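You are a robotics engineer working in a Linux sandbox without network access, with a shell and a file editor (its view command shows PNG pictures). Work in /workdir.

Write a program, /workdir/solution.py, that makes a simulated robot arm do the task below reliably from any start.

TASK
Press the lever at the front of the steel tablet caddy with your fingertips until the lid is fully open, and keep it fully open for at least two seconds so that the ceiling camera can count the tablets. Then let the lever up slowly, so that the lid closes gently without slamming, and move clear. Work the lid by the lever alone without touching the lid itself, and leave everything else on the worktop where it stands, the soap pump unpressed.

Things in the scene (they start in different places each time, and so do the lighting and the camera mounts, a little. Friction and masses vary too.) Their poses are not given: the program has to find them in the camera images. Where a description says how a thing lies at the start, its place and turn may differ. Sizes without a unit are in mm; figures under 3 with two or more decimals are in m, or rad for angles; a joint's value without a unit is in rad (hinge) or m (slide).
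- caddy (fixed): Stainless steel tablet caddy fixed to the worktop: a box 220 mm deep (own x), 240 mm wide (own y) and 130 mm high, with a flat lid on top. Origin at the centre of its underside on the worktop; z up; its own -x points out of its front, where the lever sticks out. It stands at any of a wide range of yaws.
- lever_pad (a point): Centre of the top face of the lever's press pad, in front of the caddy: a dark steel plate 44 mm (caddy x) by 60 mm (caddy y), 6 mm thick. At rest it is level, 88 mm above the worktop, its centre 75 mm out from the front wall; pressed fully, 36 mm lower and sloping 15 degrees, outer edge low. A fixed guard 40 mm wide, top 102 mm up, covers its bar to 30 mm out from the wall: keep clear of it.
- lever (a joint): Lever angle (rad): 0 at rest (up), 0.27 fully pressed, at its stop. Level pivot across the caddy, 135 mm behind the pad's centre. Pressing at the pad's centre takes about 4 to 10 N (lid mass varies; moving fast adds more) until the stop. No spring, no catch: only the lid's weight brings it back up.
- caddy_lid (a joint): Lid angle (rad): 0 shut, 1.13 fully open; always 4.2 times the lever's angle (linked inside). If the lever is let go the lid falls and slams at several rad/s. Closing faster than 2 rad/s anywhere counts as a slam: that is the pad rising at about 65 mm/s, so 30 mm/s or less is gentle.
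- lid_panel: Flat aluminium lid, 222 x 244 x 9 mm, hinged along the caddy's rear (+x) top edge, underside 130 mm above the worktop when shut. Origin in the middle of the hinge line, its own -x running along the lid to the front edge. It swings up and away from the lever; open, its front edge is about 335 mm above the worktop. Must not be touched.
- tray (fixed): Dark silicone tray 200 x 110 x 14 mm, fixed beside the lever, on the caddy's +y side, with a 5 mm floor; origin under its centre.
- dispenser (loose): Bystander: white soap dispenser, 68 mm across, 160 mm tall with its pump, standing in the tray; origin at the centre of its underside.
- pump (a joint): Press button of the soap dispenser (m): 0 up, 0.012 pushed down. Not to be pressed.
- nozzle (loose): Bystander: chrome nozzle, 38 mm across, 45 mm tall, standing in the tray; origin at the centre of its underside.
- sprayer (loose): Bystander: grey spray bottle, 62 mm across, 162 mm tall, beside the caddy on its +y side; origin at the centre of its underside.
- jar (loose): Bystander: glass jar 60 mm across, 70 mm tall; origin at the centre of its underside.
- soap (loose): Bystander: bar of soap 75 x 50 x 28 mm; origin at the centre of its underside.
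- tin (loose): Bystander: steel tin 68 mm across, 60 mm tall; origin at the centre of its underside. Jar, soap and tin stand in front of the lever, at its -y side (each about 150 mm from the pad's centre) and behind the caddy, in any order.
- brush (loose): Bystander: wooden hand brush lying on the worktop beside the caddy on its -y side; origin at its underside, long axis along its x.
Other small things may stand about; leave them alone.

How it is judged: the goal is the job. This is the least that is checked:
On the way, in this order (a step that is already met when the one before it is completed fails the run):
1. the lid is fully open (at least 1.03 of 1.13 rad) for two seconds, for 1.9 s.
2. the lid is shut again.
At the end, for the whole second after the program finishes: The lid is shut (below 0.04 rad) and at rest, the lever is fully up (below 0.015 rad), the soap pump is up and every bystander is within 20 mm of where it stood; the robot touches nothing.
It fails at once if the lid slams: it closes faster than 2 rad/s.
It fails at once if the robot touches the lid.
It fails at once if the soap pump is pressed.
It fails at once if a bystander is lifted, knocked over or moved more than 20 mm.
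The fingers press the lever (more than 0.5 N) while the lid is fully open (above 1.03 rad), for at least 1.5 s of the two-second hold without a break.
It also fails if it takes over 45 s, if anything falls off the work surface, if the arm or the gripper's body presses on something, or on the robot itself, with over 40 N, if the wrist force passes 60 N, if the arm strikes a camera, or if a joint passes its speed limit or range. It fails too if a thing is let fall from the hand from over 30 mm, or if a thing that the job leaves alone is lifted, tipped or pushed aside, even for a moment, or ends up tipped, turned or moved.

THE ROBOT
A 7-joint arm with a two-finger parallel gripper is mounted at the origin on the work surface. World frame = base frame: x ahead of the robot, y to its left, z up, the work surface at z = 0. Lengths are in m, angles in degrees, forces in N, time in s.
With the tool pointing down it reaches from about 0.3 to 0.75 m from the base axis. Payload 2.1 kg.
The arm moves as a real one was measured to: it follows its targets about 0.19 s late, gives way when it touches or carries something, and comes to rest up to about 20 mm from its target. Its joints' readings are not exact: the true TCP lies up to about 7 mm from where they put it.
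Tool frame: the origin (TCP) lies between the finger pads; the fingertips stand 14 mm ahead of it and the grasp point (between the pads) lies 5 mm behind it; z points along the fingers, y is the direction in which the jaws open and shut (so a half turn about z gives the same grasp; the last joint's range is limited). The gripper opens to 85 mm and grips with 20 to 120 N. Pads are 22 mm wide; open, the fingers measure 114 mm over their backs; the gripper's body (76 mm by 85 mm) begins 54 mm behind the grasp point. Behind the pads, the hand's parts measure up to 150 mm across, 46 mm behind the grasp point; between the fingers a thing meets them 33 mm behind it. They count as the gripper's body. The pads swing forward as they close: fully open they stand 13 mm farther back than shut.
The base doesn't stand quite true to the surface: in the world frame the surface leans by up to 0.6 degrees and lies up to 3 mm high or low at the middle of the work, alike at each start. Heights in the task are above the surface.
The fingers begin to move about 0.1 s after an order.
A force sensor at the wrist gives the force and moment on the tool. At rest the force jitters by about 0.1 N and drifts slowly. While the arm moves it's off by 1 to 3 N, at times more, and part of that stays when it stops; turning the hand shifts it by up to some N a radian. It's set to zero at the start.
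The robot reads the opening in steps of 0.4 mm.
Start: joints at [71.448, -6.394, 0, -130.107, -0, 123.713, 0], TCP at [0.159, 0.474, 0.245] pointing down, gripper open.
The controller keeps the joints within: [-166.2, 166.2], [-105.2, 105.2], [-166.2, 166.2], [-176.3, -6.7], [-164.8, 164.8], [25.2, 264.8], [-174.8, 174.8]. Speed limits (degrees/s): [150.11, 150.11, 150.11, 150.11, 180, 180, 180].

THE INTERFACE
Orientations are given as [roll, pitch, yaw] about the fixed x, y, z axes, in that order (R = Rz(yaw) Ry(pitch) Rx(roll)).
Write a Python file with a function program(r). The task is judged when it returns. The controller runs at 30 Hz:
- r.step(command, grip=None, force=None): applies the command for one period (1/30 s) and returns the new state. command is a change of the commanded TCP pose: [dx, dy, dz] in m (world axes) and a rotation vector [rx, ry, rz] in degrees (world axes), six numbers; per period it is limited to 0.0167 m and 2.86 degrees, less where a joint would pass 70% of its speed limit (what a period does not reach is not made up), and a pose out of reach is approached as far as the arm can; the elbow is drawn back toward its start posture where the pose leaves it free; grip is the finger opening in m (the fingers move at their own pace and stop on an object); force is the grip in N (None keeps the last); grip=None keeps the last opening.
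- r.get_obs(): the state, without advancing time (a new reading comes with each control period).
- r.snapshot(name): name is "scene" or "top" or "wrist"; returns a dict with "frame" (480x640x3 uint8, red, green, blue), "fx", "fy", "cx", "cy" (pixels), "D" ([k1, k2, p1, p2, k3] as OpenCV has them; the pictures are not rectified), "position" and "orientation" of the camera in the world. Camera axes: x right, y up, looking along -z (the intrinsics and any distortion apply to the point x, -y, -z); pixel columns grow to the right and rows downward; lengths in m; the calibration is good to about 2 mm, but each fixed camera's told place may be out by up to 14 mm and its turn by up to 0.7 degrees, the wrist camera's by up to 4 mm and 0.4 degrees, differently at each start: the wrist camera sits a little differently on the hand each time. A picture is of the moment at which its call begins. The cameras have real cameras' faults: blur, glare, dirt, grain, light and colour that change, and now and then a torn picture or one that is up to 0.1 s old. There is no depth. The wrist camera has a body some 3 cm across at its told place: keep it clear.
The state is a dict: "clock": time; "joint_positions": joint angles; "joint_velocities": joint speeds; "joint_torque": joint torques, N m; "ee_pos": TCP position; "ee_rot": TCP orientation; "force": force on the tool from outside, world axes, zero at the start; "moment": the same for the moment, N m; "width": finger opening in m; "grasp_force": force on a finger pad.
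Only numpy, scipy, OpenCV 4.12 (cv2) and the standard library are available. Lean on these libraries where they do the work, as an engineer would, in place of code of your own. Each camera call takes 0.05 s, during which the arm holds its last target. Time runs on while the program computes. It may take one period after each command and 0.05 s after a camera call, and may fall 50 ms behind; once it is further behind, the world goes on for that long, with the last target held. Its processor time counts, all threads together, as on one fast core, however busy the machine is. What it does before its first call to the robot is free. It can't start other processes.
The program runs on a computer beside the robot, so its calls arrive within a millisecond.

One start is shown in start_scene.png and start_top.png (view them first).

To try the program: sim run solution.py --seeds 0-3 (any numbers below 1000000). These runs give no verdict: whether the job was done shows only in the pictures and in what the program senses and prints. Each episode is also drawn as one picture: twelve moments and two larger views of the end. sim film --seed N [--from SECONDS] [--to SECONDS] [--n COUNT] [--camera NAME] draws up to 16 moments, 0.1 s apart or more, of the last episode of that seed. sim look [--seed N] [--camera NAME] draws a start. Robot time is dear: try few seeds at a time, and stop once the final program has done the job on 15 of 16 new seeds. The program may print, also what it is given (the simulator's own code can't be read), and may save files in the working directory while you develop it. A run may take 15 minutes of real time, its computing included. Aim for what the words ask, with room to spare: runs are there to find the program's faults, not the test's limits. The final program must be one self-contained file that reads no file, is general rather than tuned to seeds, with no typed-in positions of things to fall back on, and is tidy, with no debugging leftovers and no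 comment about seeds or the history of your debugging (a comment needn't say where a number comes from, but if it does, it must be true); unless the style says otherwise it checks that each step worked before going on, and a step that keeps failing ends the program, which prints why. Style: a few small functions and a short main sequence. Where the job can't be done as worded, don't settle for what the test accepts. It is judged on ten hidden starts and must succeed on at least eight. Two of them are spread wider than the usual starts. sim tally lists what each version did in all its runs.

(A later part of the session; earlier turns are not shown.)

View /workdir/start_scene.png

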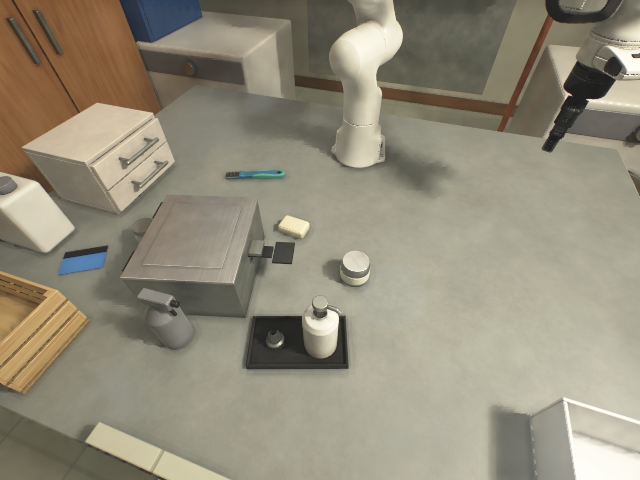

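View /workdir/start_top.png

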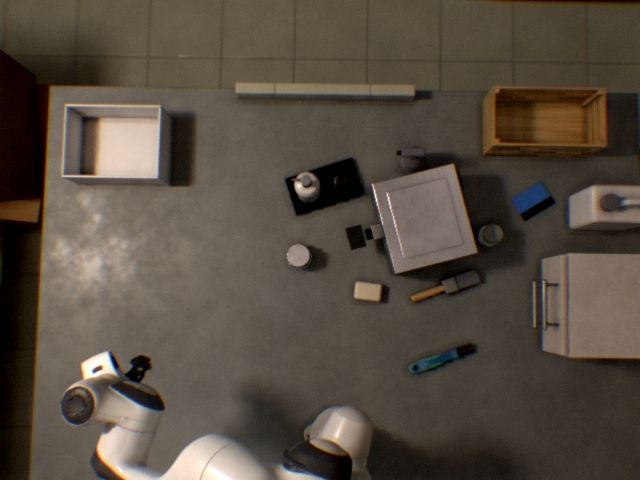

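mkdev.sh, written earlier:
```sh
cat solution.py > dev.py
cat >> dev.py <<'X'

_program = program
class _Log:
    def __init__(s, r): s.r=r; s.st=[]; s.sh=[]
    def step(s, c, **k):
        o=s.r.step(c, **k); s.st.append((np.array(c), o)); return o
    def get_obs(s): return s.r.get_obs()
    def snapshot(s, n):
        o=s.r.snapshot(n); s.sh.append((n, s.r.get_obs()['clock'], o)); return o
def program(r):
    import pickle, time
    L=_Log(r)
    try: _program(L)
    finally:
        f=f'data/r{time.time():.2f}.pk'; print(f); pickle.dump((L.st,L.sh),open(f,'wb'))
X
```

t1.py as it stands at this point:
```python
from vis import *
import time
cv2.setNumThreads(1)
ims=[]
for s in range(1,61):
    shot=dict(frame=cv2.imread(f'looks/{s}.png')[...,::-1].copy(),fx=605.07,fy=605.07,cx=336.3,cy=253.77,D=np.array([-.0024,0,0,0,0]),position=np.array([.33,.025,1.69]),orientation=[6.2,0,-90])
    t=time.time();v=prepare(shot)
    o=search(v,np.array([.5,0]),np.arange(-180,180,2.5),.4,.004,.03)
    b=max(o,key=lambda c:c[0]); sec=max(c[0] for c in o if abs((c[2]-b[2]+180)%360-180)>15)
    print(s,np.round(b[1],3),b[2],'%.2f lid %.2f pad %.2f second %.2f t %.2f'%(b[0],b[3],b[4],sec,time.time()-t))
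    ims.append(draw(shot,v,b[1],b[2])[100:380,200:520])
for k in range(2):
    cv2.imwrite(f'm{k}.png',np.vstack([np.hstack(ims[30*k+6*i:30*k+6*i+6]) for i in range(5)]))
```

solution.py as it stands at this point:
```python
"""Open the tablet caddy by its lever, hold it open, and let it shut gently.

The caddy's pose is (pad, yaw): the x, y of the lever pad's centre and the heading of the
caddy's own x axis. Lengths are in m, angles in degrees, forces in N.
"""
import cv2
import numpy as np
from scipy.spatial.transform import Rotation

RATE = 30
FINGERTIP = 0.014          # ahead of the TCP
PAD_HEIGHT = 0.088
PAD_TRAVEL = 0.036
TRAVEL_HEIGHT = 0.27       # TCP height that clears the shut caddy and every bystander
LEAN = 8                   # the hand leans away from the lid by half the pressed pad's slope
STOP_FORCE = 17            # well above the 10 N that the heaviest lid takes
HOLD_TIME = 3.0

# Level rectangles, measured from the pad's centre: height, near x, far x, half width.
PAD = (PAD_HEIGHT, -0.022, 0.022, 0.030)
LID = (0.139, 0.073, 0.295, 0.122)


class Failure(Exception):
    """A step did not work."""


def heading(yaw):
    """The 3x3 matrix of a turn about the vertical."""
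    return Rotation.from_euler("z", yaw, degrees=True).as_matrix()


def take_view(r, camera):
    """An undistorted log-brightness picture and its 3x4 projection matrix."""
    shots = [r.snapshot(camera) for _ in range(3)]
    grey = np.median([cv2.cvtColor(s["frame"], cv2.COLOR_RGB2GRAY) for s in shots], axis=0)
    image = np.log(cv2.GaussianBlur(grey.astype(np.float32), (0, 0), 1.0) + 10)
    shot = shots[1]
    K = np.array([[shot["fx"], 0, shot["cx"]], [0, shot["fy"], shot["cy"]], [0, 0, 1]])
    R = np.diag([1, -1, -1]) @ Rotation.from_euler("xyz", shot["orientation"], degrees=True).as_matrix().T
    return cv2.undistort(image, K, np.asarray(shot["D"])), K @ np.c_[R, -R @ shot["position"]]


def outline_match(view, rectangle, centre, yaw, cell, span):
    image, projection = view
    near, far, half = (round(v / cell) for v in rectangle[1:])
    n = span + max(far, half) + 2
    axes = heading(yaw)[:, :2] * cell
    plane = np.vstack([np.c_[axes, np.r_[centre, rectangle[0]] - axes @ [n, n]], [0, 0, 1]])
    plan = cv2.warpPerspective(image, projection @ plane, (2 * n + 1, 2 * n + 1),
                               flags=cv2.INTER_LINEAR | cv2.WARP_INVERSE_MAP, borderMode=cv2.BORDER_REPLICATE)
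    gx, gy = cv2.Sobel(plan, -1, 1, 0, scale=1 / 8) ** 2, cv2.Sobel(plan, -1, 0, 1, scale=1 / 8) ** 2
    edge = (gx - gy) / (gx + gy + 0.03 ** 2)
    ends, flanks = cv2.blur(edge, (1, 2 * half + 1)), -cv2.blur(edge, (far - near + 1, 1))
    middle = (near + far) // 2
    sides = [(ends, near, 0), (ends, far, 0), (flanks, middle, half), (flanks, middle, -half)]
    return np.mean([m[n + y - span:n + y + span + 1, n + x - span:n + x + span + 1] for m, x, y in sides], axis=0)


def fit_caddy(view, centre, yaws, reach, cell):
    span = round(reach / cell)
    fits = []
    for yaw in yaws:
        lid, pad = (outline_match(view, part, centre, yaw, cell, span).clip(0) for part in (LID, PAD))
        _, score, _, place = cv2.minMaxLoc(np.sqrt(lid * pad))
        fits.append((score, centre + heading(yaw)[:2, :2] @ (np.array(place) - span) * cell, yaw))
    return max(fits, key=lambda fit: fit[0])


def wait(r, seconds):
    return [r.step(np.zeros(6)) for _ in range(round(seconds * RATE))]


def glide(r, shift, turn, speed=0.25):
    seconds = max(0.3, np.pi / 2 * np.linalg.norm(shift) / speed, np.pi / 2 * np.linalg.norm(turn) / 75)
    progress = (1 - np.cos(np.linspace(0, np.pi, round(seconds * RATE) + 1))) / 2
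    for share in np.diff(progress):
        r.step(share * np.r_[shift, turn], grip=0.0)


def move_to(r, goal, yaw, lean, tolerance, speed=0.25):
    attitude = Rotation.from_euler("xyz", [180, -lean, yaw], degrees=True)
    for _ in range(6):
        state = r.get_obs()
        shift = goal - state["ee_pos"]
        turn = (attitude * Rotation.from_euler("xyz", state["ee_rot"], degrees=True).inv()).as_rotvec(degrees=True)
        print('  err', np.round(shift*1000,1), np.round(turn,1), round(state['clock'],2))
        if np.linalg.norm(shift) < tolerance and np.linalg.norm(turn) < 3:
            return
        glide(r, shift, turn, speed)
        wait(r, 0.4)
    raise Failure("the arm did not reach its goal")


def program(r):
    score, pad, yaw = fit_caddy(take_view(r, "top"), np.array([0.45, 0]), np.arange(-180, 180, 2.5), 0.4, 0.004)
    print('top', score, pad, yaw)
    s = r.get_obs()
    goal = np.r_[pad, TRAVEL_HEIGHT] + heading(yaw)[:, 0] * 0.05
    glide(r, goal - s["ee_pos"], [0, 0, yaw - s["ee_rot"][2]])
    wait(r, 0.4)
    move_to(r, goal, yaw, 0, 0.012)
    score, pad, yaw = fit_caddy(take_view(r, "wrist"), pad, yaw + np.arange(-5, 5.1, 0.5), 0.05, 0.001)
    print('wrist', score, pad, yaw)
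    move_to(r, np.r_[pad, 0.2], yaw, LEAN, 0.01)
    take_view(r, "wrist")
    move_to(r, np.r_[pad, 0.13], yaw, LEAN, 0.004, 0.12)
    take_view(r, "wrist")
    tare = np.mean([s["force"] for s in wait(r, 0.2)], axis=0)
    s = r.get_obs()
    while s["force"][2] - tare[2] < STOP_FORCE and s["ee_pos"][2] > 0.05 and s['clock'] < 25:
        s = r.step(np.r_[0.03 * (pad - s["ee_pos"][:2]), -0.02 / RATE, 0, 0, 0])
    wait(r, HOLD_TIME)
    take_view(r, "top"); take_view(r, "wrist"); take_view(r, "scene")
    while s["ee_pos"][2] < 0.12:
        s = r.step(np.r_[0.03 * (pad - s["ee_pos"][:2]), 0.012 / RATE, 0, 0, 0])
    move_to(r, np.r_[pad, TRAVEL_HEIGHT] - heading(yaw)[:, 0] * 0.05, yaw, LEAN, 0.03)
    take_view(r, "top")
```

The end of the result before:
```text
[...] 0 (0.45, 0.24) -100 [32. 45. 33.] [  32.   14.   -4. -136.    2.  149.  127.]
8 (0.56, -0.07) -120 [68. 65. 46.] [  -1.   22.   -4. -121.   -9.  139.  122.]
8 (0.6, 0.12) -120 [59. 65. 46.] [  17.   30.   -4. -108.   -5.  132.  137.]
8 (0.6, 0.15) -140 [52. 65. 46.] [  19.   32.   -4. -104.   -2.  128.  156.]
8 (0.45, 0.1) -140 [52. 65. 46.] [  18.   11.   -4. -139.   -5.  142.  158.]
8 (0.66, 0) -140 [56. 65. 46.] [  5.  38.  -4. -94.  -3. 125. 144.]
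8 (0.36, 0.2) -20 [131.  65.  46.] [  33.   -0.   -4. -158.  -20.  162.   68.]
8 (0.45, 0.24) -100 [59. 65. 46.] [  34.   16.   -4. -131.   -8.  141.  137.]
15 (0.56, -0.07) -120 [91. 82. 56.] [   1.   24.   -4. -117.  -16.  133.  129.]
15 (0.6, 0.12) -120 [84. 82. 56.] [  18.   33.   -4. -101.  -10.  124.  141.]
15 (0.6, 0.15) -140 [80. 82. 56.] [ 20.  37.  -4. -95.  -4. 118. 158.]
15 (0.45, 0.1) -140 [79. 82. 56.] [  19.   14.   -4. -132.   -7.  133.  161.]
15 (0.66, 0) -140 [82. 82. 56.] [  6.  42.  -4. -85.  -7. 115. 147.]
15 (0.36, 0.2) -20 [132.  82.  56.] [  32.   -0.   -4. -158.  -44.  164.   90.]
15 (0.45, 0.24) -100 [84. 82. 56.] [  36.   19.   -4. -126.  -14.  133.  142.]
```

```bash
cd /workdir; cat > solution.py <<'E'
"""Open the tablet caddy by its lever, hold it open, and let it shut gently.

The caddy's pose is (pad, yaw): the x, y of the lever pad's centre and the heading of the
caddy's own x axis. Lengths are in m, angles in degrees, forces in N, times in s.
"""
import cv2
import numpy as np
from scipy.spatial.transform import Rotation

RATE = 30
TOUCH_Z = 0.088 + 0.014    # TCP height with the fingertips on the pad at rest
STROKE = 0.036             # the pad's travel to its stop
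READY_Z = TOUCH_Z + 0.025
CLEAR_Z = 0.27             # clears the shut caddy and every bystander
LEAN = 8                   # the hand leans away from the lid by half the pressed pad's slope
TOUCH_FORCE = 2.0
STOP_FORCE = 17.0          # well above the 10 N that the heaviest lid takes
PRESS_SPEED = 0.020
RELEASE_SPEED = 0.012
HOLD_TIME = 3.0
LAST_RETRY = 23.0          # a press begun later than this might not end in time

# Level rectangles, measured from the pad's centre: height, near x, far x, half width.
PAD = (0.088, -0.022, 0.022, 0.030)
LID = (0.139, 0.073, 0.295, 0.122)
MIN_MATCH = 0.5


class Failure(Exception):
    """A step did not work."""


def heading(yaw):
    """The matrix of a turn about the vertical."""
    return Rotation.from_euler("z", yaw, degrees=True).as_matrix()


# ---------------------------------------------------------------- seeing

def take_view(r, camera):
    """An undistorted log-brightness picture, the median of three, and its projection matrix."""
    shots = [r.snapshot(camera) for _ in range(3)]
    grey = np.median([cv2.cvtColor(s["frame"], cv2.COLOR_RGB2GRAY) for s in shots], axis=0)
    image = np.log(cv2.GaussianBlur(grey.astype(np.float32), (0, 0), 1.0) + 10)
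    shot = shots[1]
    K = np.array([[shot["fx"], 0, shot["cx"]], [0, shot["fy"], shot["cy"]], [0, 0, 1]])
    R = np.diag([1, -1, -1]) @ Rotation.from_euler("xyz", shot["orientation"], degrees=True).as_matrix().T
    return cv2.undistort(image, K, np.asarray(shot["D"])), K @ np.c_[R, -R @ shot["position"]]


def outline_match(view, rectangle, centre, yaw, cell, span):
    """How well edges follow the rectangle (0 to 1), for pad places up to span cells from centre."""
    image, projection = view
    near, far, half = (round(v / cell) for v in rectangle[1:])
    n = span + max(far, half) + 2
    axes = heading(yaw)[:, :2] * cell
    plane = np.vstack([np.c_[axes, np.r_[centre, rectangle[0]] - axes @ [n, n]], [0, 0, 1]])
    plan = cv2.warpPerspective(image, projection @ plane, (2 * n + 1, 2 * n + 1),
                               flags=cv2.INTER_LINEAR | cv2.WARP_INVERSE_MAP, borderMode=cv2.BORDER_REPLICATE)
    gx2, gy2 = (g ** 2 for g in (cv2.Sobel(plan, -1, 1, 0), cv2.Sobel(plan, -1, 0, 1)))
    edge = (gx2 - gy2) / (gx2 + gy2 + 0.05)    # near +1 on an end of the rectangle, -1 on a flank
    ends, flanks = cv2.blur(edge, (1, 2 * half + 1)), -cv2.blur(edge, (far - near + 1, 1))
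    middle = (near + far) // 2
    sides = [(ends, near, 0), (ends, far, 0), (flanks, middle, half), (flanks, middle, -half)]
    maps = [m[n + y - span:n + y + span + 1, n + x - span:n + x + span + 1] for m, x, y in sides]
    return np.mean(maps, axis=0).clip(0)


def locate(r, camera, parts, centre, reach, cell, yaws):
    """The caddy pose, within reach of centre, at which the parts' outlines fit the picture best."""
    span = round(reach / cell)
    for _ in range(3):
        view = take_view(r, camera)
        fits = []
        for yaw in yaws:
            match = np.prod([outline_match(view, part, centre, yaw, cell, span) for part in parts], axis=0)
            _, peak, _, place = cv2.minMaxLoc(match)
            pad = centre + heading(yaw)[:2, :2] @ (np.array(place) - span) * cell
            fits.append((peak ** (1 / len(parts)), pad, yaw))
        score, pad, yaw = max(fits, key=lambda fit: fit[0])
        print(f"{camera} camera: pad at {pad.round(3)}, yaw {yaw:.0f}, match {score:.2f}")
        if score >= MIN_MATCH:
            return pad, yaw
        wait(r, 0.3)
    raise Failure(f"the {camera} camera does not show the caddy shut with its lever up")


# ---------------------------------------------------------------- moving

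def wait(r, seconds):
    """Hold the target; returns the states seen meanwhile."""
    return [r.step(np.zeros(6)) for _ in range(round(seconds * RATE))]


def glide(r, shift, turn, speed=0.25):
    """Shift and turn the target smoothly, fingers shut, and let the arm catch up."""
    seconds = max(0.3, np.pi / 2 * max(np.linalg.norm(shift) / speed, np.linalg.norm(turn) / 75))
    progress = (1 - np.cos(np.linspace(0, np.pi, round(seconds * RATE) + 1))) / 2
    for share in np.diff(progress):
        r.step(share * np.r_[shift, turn], grip=0.0)
    wait(r, 0.4)


def hand_yaw(place, yaw):
    """The yaw nearest the given one that the last joint allows at this place, unwrapped for that joint."""
    bearing = np.degrees(np.arctan2(place[1], place[0]))
    return bearing + np.clip((yaw - bearing + 180) % 360 - 180, -155, 155)


def move_to(r, goal, yaw, lean, tolerance, speed=0.25):
    """Move the TCP to goal, correcting for the arm's resting error."""
    attitude = Rotation.from_euler("xyz", [180, -lean, hand_yaw(goal, yaw)], degrees=True)
    for _ in range(6):
        state = r.get_obs()
        shift = goal - state["ee_pos"]
        turn = (attitude * Rotation.from_euler("xyz", state["ee_rot"], degrees=True).inv()).as_rotvec(degrees=True)
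        if np.linalg.norm(shift) < tolerance and np.linalg.norm(turn) < 3:
            return
        glide(r, shift, turn, speed)
    raise Failure(f"the hand does not reach {goal.round(3)}")


def travel(r, place, yaw):
    """Cross the worktop at a clear height, turning the hand the way the last joint allows."""
    state = r.get_obs()
    goal = np.r_[place, CLEAR_Z]
    glide(r, goal - state["ee_pos"], [0, 0, hand_yaw(goal, yaw) - hand_yaw(state["ee_pos"], state["ee_rot"][2])])
    move_to(r, goal, yaw, 0, 0.02)


def approach(r, pad, yaw):
    """Find the pad with the wrist camera and stop just above it; returns its pose."""
    travel(r, pad + 0.05 * heading(yaw)[:2, 0], yaw)
    pad, yaw = locate(r, "wrist", [PAD], pad, 0.05, 0.002, yaw + np.arange(-5, 6))
    move_to(r, np.r_[pad, 0.20], yaw, LEAN, 0.012)
    move_to(r, np.r_[pad, READY_Z], yaw, LEAN, 0.005, speed=0.12)
    return pad, yaw


# ---------------------------------------------------------------- working the lever

def creep(r, pad, tare, speed):
    """One period of vertical motion over the pad, yielding sideways; returns (height, upward force)."""
    state = r.get_obs()
    aim = pad + 0.001 * (state["force"] - tare)[:2]
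    state = r.step(np.r_[0.03 * (aim - state["ee_pos"][:2]), speed / RATE, 0, 0, 0])
    return state["ee_pos"][2], state["force"][2] - tare[2]


def press(r, pad, tare):
    """Press the lever to its stop; raises Failure unless it went through its whole stroke."""
    trace = []
    for _ in range(9 * RATE):
        height, force = creep(r, pad, tare, -PRESS_SPEED)
        trace.append((height, force))
        if force > STOP_FORCE or height < TOUCH_Z - STROKE - 0.015:
            break
    if force <= STOP_FORCE:
        raise Failure("the fingers did not meet the lever's stop")
    stroke = next(z for z, f in trace if f > TOUCH_FORCE) - height
    print(f"lever pressed by {stroke * 1000:.1f} mm, to a TCP height of {height * 1000:.1f} mm")
    if stroke < STROKE - 0.006 or height > TOUCH_Z - STROKE + 0.015:
        raise Failure("the fingers were stopped short of the lever's full stroke")


def hold(r, pad, tare):
    """Keep the lever on its stop; raises Failure if it did not stay there."""
    heights, forces = np.array([creep(r, pad, tare, 0) for _ in range(round(HOLD_TIME * RATE))]).T
    print(f"held for {HOLD_TIME} s with {forces.min():.1f} to {forces.max():.1f} N")
    if np.ptp(heights) > 0.002 or forces.min() < STOP_FORCE / 2:
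        raise Failure("the lever did not stay on its stop")


def release(r, pad, tare):
    """Let the lever up slowly until the fingers are off it."""
    for _ in range(12 * RATE):
        height, force = creep(r, pad, tare, RELEASE_SPEED)
        if height > TOUCH_Z + 0.015 and force < 2 * TOUCH_FORCE:
            return
    raise Failure("the fingers did not come off the lever")


def work_lever(r, pad):
    """Press, hold and release; returns whether the lid was held fully open."""
    tare = np.mean([state["force"] for state in wait(r, 0.2)], axis=0)
    try:
        press(r, pad, tare)
        hold(r, pad, tare)
        return True
    except Failure as failure:
        print(f"Press failed: {failure}")
        return False
    finally:
        release(r, pad, tare)


def open_and_shut(r, pad, yaw):
    """Work the lever, again after a failed press while time allows, and rise clear of the caddy."""
    while True:
        pad, yaw = approach(r, pad, yaw)
        done = work_lever(r, pad)
        move_to(r, np.r_[pad, CLEAR_Z], yaw, LEAN, 0.03)
        if done:
            return
        if r.get_obs()["clock"] > LAST_RETRY:
            raise Failure("the lid was not held fully open, and there is no time for another try")


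def program(r):
    start = r.get_obs()
    try:
        pad, yaw = locate(r, "top", [LID, PAD], np.array([0.45, 0.0]), 0.4, 0.004, np.arange(-180, 180, 2.5))
        open_and_shut(r, pad, yaw)
        travel(r, start["ee_pos"][:2], 0)
        locate(r, "top", [LID, PAD], pad, 0.008, 0.004, [yaw])
        print("Done: the lid was held open and is shut again.")
    except Failure as failure:
        print(f"Stopped: {failure}")
E
sed -i 's/LAST_RETRY = 23.0          # a press begun later than this might not end in time/LAST_RETRY = 21.0          # a try begun later than this might not end in time/' solution.py
sh mkdev.sh; sim run dev.py --seeds 0-3
```

```text
seed 0: ran (31.02 s, 0.4 s of it while the program computed)
  peaks (forces smoothed over 0.04 s; joint_speed as a share of its limit): {'wrist_N': 20.69, 'joint_speed': 0.2}
  printed:
    top camera: pad at [0.605 0.008], yaw -105, match 0.82
    wrist camera: pad at [ 0.598 -0.007], yaw -102, match 0.87
    lever pressed by 34.2 mm, to a TCP height of 69.5 mm
    held for 3.0 s with 17.7 to 20.0 N
    top camera: pad at [0.605 0.008], yaw -105, match 0.81
    Done: the lid was held open and is shut again.
    data/r1799214134.38.pk
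seed 1: ran (26.97 s, 0.38 s of it while the program computed)
  peaks (forces smoothed over 0.04 s; joint_speed as a share of its limit): {'wrist_N': 22.24, 'joint_speed': 0.26}
  printed:
    top camera: pad at [0.381 0.205], yaw -32, match 0.64
    wrist camera: pad at [0.397 0.169], yaw -32, match 0.67
    lever pressed by 34.7 mm, to a TCP height of 66.6 mm
    held for 3.0 s with 17.2 to 21.5 N
    top camera: pad at [0.381 0.205], yaw -32, match 0.65
    Done: the lid was held open and is shut again.
    data/r1799214131.15.pk
seed 2: ran (29.48 s, 0.37 s of it while the program computed)
  peaks (forces smoothed over 0.04 s; joint_speed as a share of its limit): {'wrist_N': 19.61, 'joint_speed': 0.21}
  printed:
    top camera: pad at [0.558 0.085], yaw -78, match 0.84
    wrist camera: pad at [0.549 0.069], yaw -78, match 0.86
    lever pressed by 33.7 mm, to a TCP height of 69.4 mm
    held for 3.0 s with 17.2 to 19.4 N
    top camera: pad at [0.558 0.085], yaw -78, match 0.84
    Done: the lid was held open and is shut again.
    data/r1799214132.28.pk
seed 3: ran (29.34 s, 0.36 s of it while the program computed)
  peaks (forces smoothed over 0.04 s; joint_speed as a share of its limit): {'wrist_N': 20.14, 'joint_speed': 0.22}
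  printed:
    top camera: pad at [0.52  0.022], yaw -60, match 0.82
    wrist camera: pad at [0.523 0.022], yaw -58, match 0.87
    lever pressed by 34.5 mm, to a TCP height of 68.0 mm
    held for 3.0 s with 16.8 to 19.5 N
    top camera: pad at [0.52  0.022], yaw -60, match 0.82
    Done: the lid was held open and is shut again.
    data/r1799214132.25.pk
seed 0 drawn, picture: /workdir/pics/film_7_0.png
seed 1 drawn, picture: /workdir/pics/film_7_1.png
seed 2 drawn, picture: /workdir/pics/film_7_2.png
seed 3 drawn, picture: /workdir/pics/film_7_3.png
4 run
```

```bash
cd /workdir; cat > ana.py <<'E'
import sys,pickle,numpy as np,cv2
np.set_printoptions(suppress=True,precision=1)
for f in sys.argv[1:]:
    st,sh=pickle.load(open(f,'rb'))
    t=np.array([o['clock'] for c,o in st]);p=np.array([o['ee_pos'] for c,o in st])*1000;F=np.array([o['force'] for c,o in st]);q=np.array([o['joint_positions'] for c,o in st])
    k=p[:,2].argmin();lo=np.where(p[:,2]<p[k,2]+36)[0]
    v=np.diff(p,axis=0)/np.diff(t)[:,None]
    rel=lo[lo>k]; op=lo[p[lo,2]<p[k,2]+1.5]
    free=np.where((p[:,2]<126)&(p[:,2]>110))[0]
    print(f[-9:],'rise max %.0f mm/s, lateral max %.0f mm/s, drift'%(v[rel,2].max(),np.linalg.norm(v[lo,:2],axis=1).max()),np.abs(p[lo,:2]-p[lo[0],:2]).max(0),'open %.1fs'%(t[op[-1]]-t[op[0]]),'Fopen min %.1f'%F[op,2].min(),'Fhold',F[k],'free Fz',np.array([F[free,2].min(),F[free,2].max()]),'q7 %.0f'%abs(q[:,6]).max())
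E
python3 ana.py data/r17992141*.pk; sim film --seed 1 --camera wrist --from 3 --to 22 --n 12; sim film --seed 0 --camera top --from 9 --to 24 --n 12
```

View /workdir/pics/film_7_1.png

```text
131.15.pk rise max 13 mm/s, lateral max 13 mm/s, drift [8.  1.5] open 5.7s Fopen min 1.0 Fhold [0.  0.6 1. ] free Fz [-1.2  0.7] q7 79
132.25.pk rise max 14 mm/s, lateral max 16 mm/s, drift [4.6 4.4] open 6.0s Fopen min 1.5 Fhold [ 1.2 -0.7  2.2] free Fz [-1.8  0.5] q7 76
132.28.pk rise max 16 mm/s, lateral max 14 mm/s, drift [4.1 4.1] open 6.3s Fopen min 1.2 Fhold [ 0.7 -1.1  1.6] free Fz [-0.9  0.5] q7 98
134.38.pk rise max 18 mm/s, lateral max 23 mm/s, drift [2.8 5.1] open 6.7s Fopen min 2.1 Fhold [-3.8 -4.2 19.7] free Fz [-1.   0.7] q7 111
picture: /workdir/pics/part_0_1.png
picture: /workdir/pics/part_1_0.png
```

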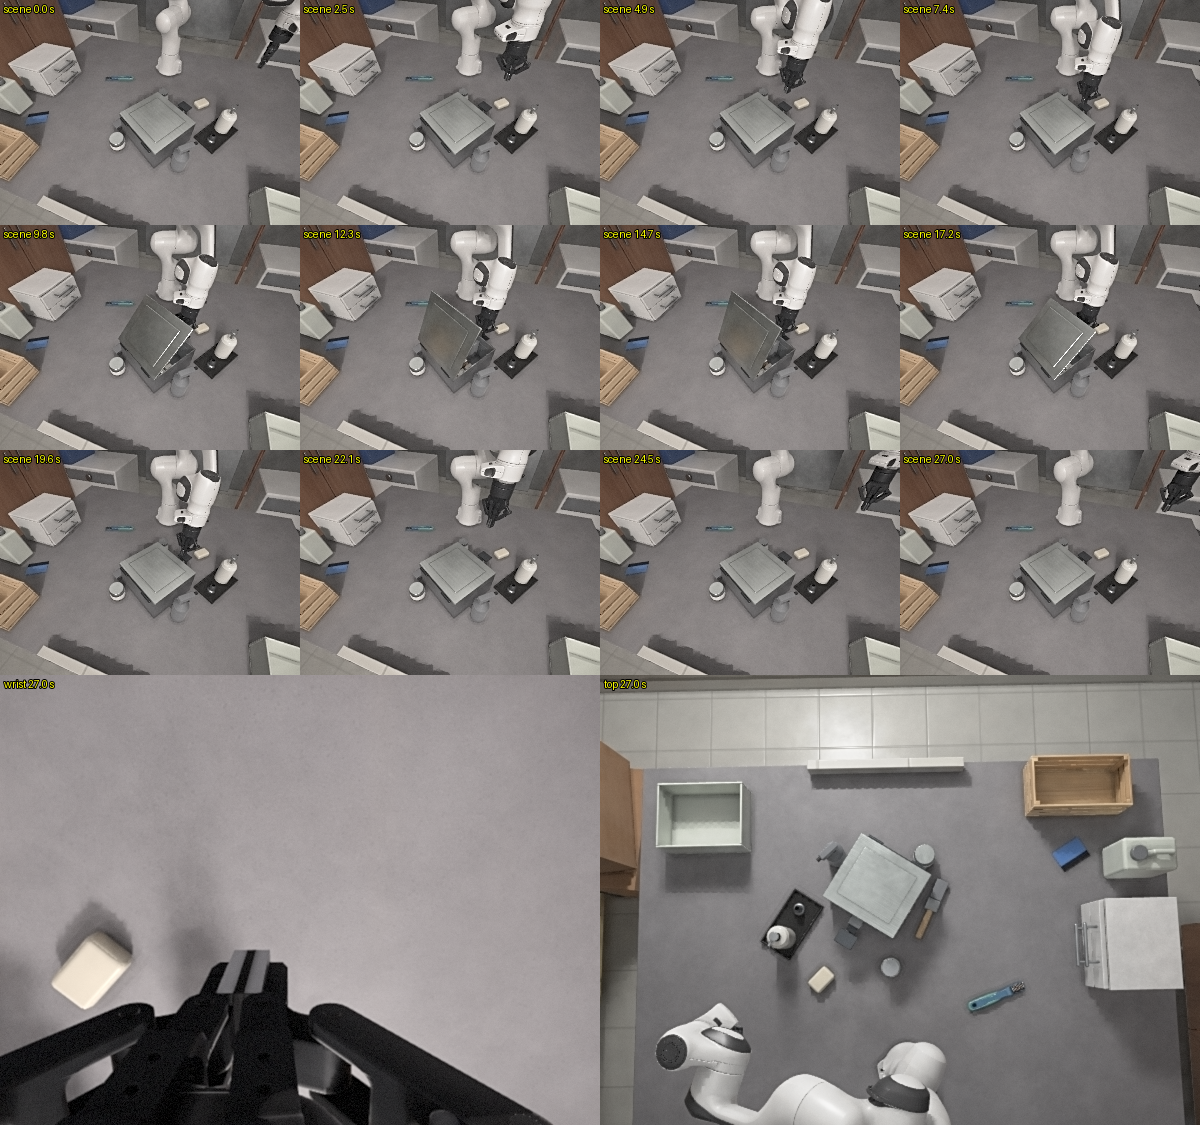

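View /workdir/pics/part_0_1.png

View /workdir/pics/part_1_0.png

```bash
cd /workdir; sim film --seed 2 --camera scene --from 9.5 --to 12 --n 6; cp pics/part_2_2.png m1.png
```

View /workdir/m1.png

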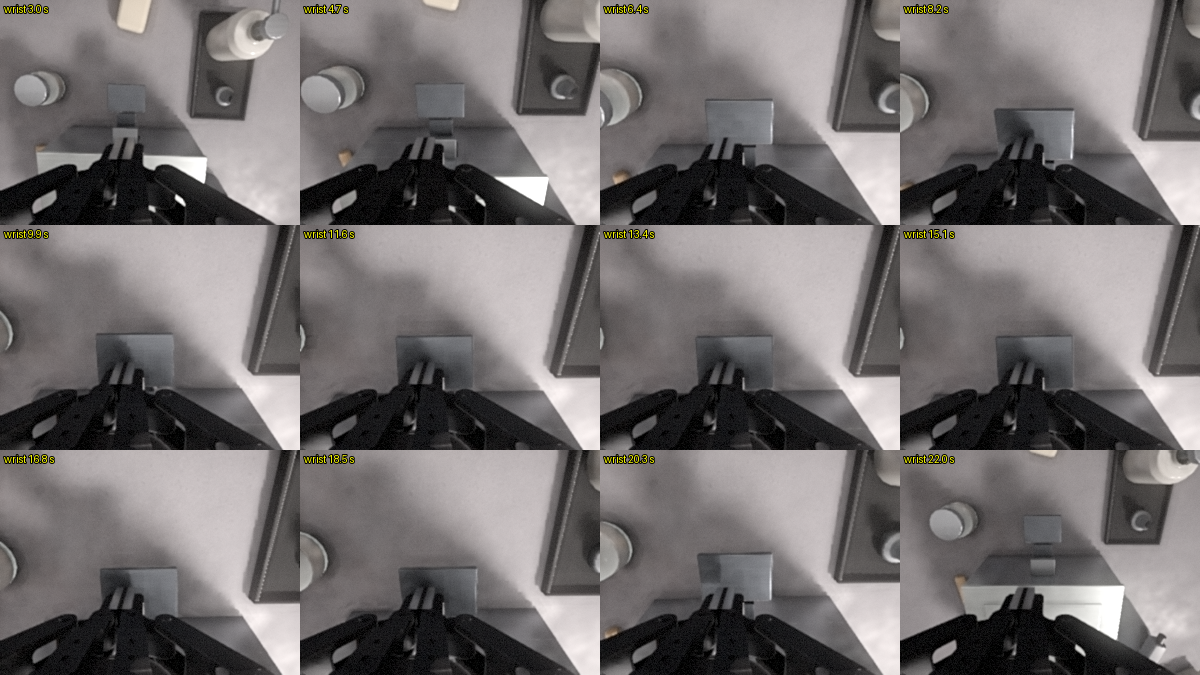

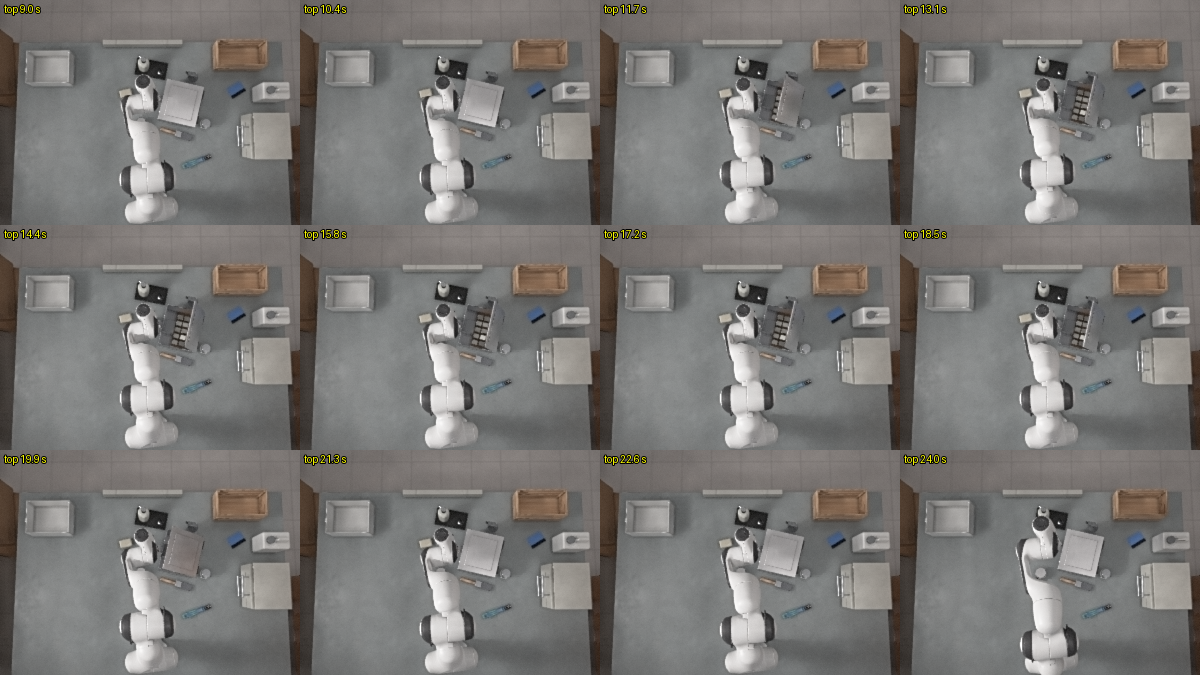

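```text
picture: /workdir/pics/part_2_2.png
```

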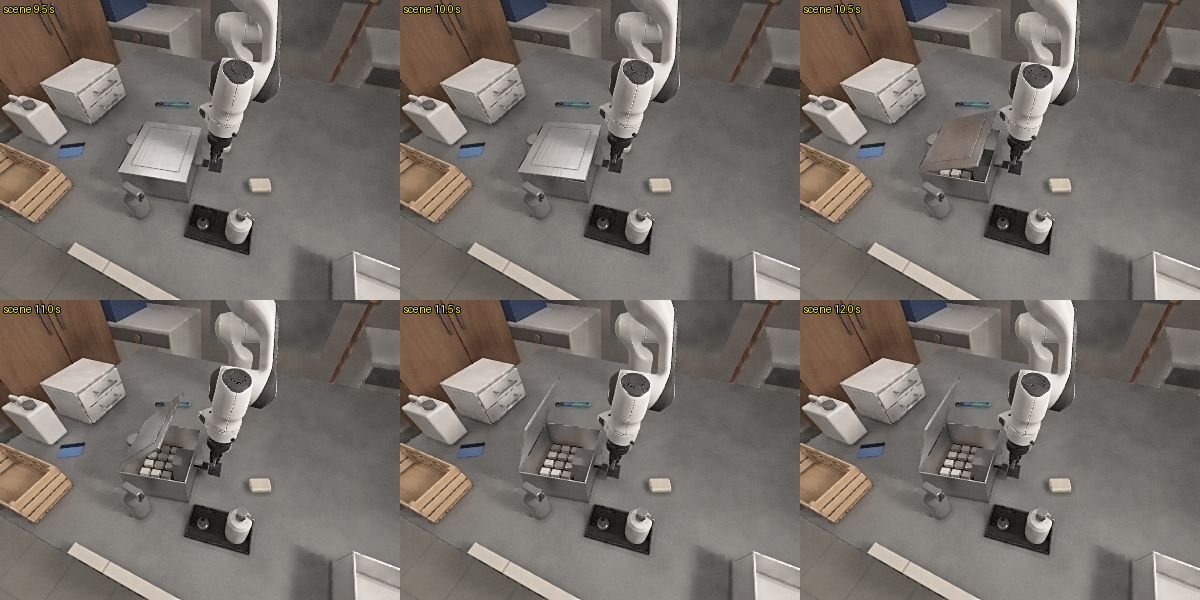

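```bash
cd /workdir; mkdir -p old; for s in 55 56 50 18; do sim run dev.py --seeds $s | grep -v '^1 run'; done
cat > wm.py <<'E'
import sys,pickle,glob,numpy as np,cv2,solution as S
class R:
    def __init__(s,sh): s.it=iter(sh)
    def snapshot(s,n): return next(s.it)
ims=[]
for f in sorted(glob.glob('data/r*.pk')):
    st,sh=pickle.load(open(f,'rb'))
    pad,yaw=S.locate(R([s for n,t,s in sh]),'top',[S.LID,S.PAD],np.array([.45,0]),.4,.004,np.arange(-180,180,2.5))
    w=[s for n,t,s in sh if n=='wrist'];v=S.take_view(R(w),'wrist')
    M=np.array([S.outline_match(v,S.PAD,pad,y,.002,30) for y in yaw+np.arange(-5,6)])
    k,j,i=np.unravel_index(M.argmax(),M.shape);m=M.max(0);b=m.max();m[max(j-4,0):j+5,max(i-4,0):i+5]=0
    j2,i2=np.unravel_index(m.argmax(),m.shape)
    print(f,'best %.2f at'%b,(i-30)*2,(j-30)*2,k-5,'second %.2f off'%m.max(),(i2-i)*2,(j2-j)*2)
    y=yaw+k-5;c=pad+S.heading(y)[:2,:2]@[i-30,j-30]*.002
    im=w[1]['frame'][...,::-1].copy()
    P=np.array([[-.022,-.03,.088],[-.022,.03,.088],[.022,.03,.088],[.022,-.03,.088]])@S.heading(y).T+np.r_[c,0];q=np.c_[P,np.ones(4)]@v[1].T
    for a in q[:,:2]/q[:,2:]: cv2.circle(im,tuple(a.round().astype(int)),2,(0,0,255),-1)
    ims.append(im[20:340,140:520])
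ims=ims[-25:]
while len(ims)%5: ims.append(ims[0]*0)
cv2.imwrite('m0.png',np.vstack([np.hstack(ims[i:i+5]) for i in range(0,len(ims),5)]))
E
python3 wm.py | grep best; python3 ana.py data/r*.pk
```

View /workdir/m0.png

```text
seed 55: ran (27.53 s, 0.35 s of it while the program computed)
  peaks (forces smoothed over 0.04 s; joint_speed as a share of its limit): {'wrist_N': 20.14, 'joint_speed': 0.25}
  printed:
    top camera: pad at [0.428 0.19 ], yaw -60, match 0.70
    wrist camera: pad at [0.451 0.179], yaw -59, match 0.88
    lever pressed by 35.0 mm, to a TCP height of 67.0 mm
    held for 3.0 s with 17.2 to 19.5 N
    top camera: pad at [0.428 0.19 ], yaw -60, match 0.70
    Done: the lid was held open and is shut again.
    data/r1799214220.56.pk
seed 55 drawn, picture: /workdir/pics/film_8_55.png
seed 56: ran (30.1 s, 0.42 s of it while the program computed)
  peaks (forces smoothed over 0.04 s; joint_speed as a share of its limit): {'wrist_N': 24.02, 'joint_speed': 0.29}
  printed:
    top camera: pad at [ 0.428 -0.055], yaw -50, match 0.70
    wrist camera: pad at [ 0.421 -0.05 ], yaw -50, match 0.83
    lever pressed by 36.2 mm, to a TCP height of 64.9 mm
    held for 3.0 s with 17.4 to 22.4 N
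    top camera: pad at [ 0.428 -0.055], yaw -50, match 0.69
    Done: the lid was held open and is shut again.
    data/r1799214251.63.pk
seed 56 drawn, picture: /workdir/pics/film_9_56.png
seed 50: ran (28.43 s, 0.42 s of it while the program computed)
  peaks (forces smoothed over 0.04 s; joint_speed as a share of its limit): {'wrist_N': 22.55, 'joint_speed': 0.25}
  printed:
    top camera: pad at [0.422 0.066], yaw -48, match 0.69
    wrist camera: pad at [0.442 0.074], yaw -48, match 0.79
    lever pressed by 35.3 mm, to a TCP height of 66.2 mm
    held for 3.0 s with 18.1 to 21.5 N
    top camera: pad at [0.422 0.066], yaw -48, match 0.69
    Done: the lid was held open and is shut again.
    data/r1799214283.30.pk
seed 50 drawn, picture: /workdir/pics/film_10_50.png
seed 18: ran (30.54 s, 0.42 s of it while the program computed)
  peaks (forces smoothed over 0.04 s; joint_speed as a share of its limit): {'wrist_N': 20.87, 'joint_speed': 0.23}
  printed:
    top camera: pad at [ 0.556 -0.001], yaw -120, match 0.76
    wrist camera: pad at [ 0.552 -0.021], yaw -118, match 0.87
    lever pressed by 34.1 mm, to a TCP height of 68.8 mm
    held for 3.0 s with 17.6 to 20.1 N
    top camera: pad at [ 0.556 -0.001], yaw -120, match 0.76
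    Done: the lid was held open and is shut again.
    data/r1799214317.29.pk
seed 18 drawn, picture: /workdir/pics/film_11_18.png
data/r1799213964.46.pk best 0.88 at 2 20 2 second 0.35 off -10 0
data/r1799214131.15.pk best 0.67 at 32 -22 1 second 0.34 off 16 62
data/r1799214132.25.pk best 0.87 at 2 2 2 second 0.39 off -2 10
data/r1799214132.28.pk best 0.86 at 14 -12 0 second 0.35 off 0 10
data/r1799214134.38.pk best 0.87 at 16 -4 3 second 0.34 off 20 0
data/r1799214220.56.pk best 0.88 at 22 14 1 second 0.41 off 34 -74
data/r1799214251.63.pk best 0.83 at -8 -2 0 second 0.46 off 30 58
data/r1799214283.30.pk best 0.79 at 8 20 -1 second 0.43 off 10 -2
data/r1799214317.29.pk best 0.87 at 20 6 2 second 0.45 off 28 -60
964.46.pk rise max 16 mm/s, lateral max 30 mm/s, drift [6.3 5.1] open 7.6s Fopen min 1.2 Fhold [-5.8  0.5 18.2] free Fz [-0.8  0.7] q7 122
131.15.pk rise max 13 mm/s, lateral max 13 mm/s, drift [8.  1.5] open 5.7s Fopen min 1.0 Fhold [0.  0.6 1. ] free Fz [-1.2  0.7] q7 79
132.25.pk rise max 14 mm/s, lateral max 16 mm/s, drift [4.6 4.4] open 6.0s Fopen min 1.5 Fhold [ 1.2 -0.7  2.2] free Fz [-1.8  0.5] q7 76
132.28.pk rise max 16 mm/s, lateral max 14 mm/s, drift [4.1 4.1] open 6.3s Fopen min 1.2 Fhold [ 0.7 -1.1  1.6] free Fz [-0.9  0.5] q7 98
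134.38.pk rise max 18 mm/s, lateral max 23 mm/s, drift [2.8 5.1] open 6.7s Fopen min 2.1 Fhold [-3.8 -4.2 19.7] free Fz [-1.   0.7] q7 111
220.56.pk rise max 15 mm/s, lateral max 14 mm/s, drift [3.8 3.4] open 6.0s Fopen min 1.7 Fhold [ 1.  -0.5  2.1] free Fz [-1.4  0.6] q7 99
251.63.pk rise max 15 mm/s, lateral max 15 mm/s, drift [5.9 4.6] open 5.4s Fopen min 0.7 Fhold [ 0.4 -0.2  1.4] free Fz [-1.7  0.7] q7 74
283.30.pk rise max 14 mm/s, lateral max 14 mm/s, drift [7.8 4.7] open 5.9s Fopen min 1.3 Fhold [1.9 0.1 1.9] free Fz [-1.7  0.4] q7 82
317.29.pk rise max 16 mm/s, lateral max 15 mm/s, drift [1.9 4.2] open 6.8s Fopen min 1.2 Fhold [-4.9 -1.1 20.1] free Fz [-1.2  0.4] q7 126
```

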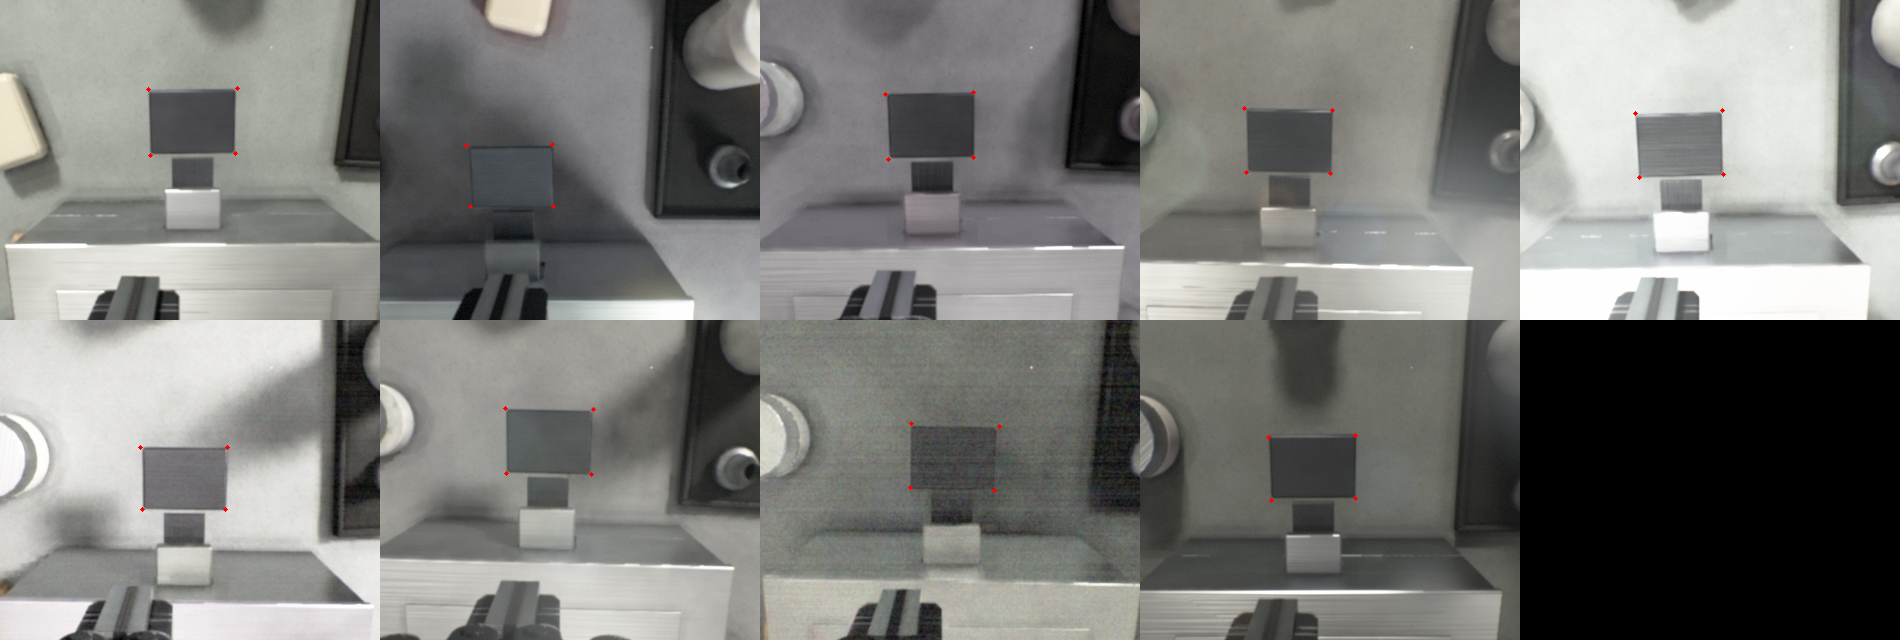

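```bash
cd /workdir; python3 - <<'E'
s=open('solution.py').read()
s=s.replace("RELEASE_SPEED = 0.012","RELEASE_SPEED = 0.014")
s=s.replace("def glide(r, shift, turn, speed=0.25):","def glide(r, shift, turn, speed):")
s=s.replace('''    glide(r, goal - state["ee_pos"], [0, 0, hand_yaw(goal, yaw) - hand_yaw(state["ee_pos"], state["ee_rot"][2])])
''','''    swing = hand_yaw(goal, yaw) - hand_yaw(state["ee_pos"], state["ee_rot"][2])
    glide(r, goal - state["ee_pos"], [0, 0, swing], speed=0.4)
''')
s=s.replace('''travel(r, start["ee_pos"][:2], 0)''','''travel(r, start["ee_pos"][:2], yaw / 2)''')
s=s.replace('''yaw / 2)''','''0)''')
s=s.replace("LAST_RETRY = 21.0","LAST_RETRY = 20.0")
open('solution.py','w').write(s)
E
cp solution.py inj.py; cat >> inj.py <<'E'
_loc=locate; _n=[0]
def locate(r,cam,*a):
    p,y=_loc(r,cam,*a); print('t',r.get_obs()['clock'])
    if cam=='wrist' and not _n[0]:
        _n[0]=1; p=p-0.045*heading(y)[:2,0]
    return p,y
_wl=work_lever
def work_lever(r,p):
    d=_wl(r,p); print('t lever done',r.get_obs()['clock']); return d
E
sim run inj.py --seeds 18
cat > t2.py <<'E'
import solution as S,cv2,numpy as np
class R:
    def snapshot(s,n): return shot
    def step(s,c): pass
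for s in range(1,61):
    shot=dict(frame=cv2.imread(f'looks/{s}.png')[...,::-1].copy(),fx=605.07,fy=605.07,cx=336.3,cy=253.77,D=np.array([-.0024,0,0,0,0]),position=np.array([.33,.025,1.69]),orientation=[6.2,0,-90])
    v=S.take_view(R(),'top');c=np.array([.45,0]);Y=np.arange(-180,180,2.5)
    sc=np.array([np.sqrt((S.outline_match(v,S.LID,c,y,.004,100)*S.outline_match(v,S.PAD,c,y,.004,100)).max()) for y in Y]);b=Y[sc.argmax()]
    print('%.2f %.2f'%(sc.max(),sc[abs((Y-b+180)%360-180)>15].max()),s,b)
E
python3 t2.py > t2.txt; sort -n t2.txt | head -4; sort -k2 -n t2.txt | tail -3
```

```text
seed 18: ran (44.26 s, 0.29 s of it while the program computed)
  peaks (forces smoothed over 0.04 s; joint_speed as a share of its limit): {'wrist_N': 21.02, 'joint_speed': 0.24}
  printed:
    top camera: pad at [ 0.556 -0.001], yaw -120, match 0.76
    t 0.4417
    wrist camera: pad at [ 0.552 -0.021], yaw -118, match 0.87
    t 4.9917
    Press failed: the fingers did not meet the lever's stop
    t lever done 18.2917
    wrist camera: pad at [ 0.553 -0.021], yaw -119, match 0.86
    t 21.2083
    lever pressed by 34.5 mm, to a TCP height of 68.5 mm
    held for 3.0 s with 17.8 to 20.4 N
    t lever done 37.8417
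    top camera: pad at [ 0.556 -0.001], yaw -120, match 0.76
    t 42.9583
    Done: the lid was held open and is shut again.
seed 18 drawn, picture: /workdir/pics/film_12_18.png
1 run
0.64 0.43 1 -32.5
0.69 0.43 50 -47.5
0.69 0.43 55 -60.0
0.70 0.43 56 -50.0
0.73 0.50 12 -60.0
0.78 0.52 15 -100.0
0.83 0.55 49 -65.0
```

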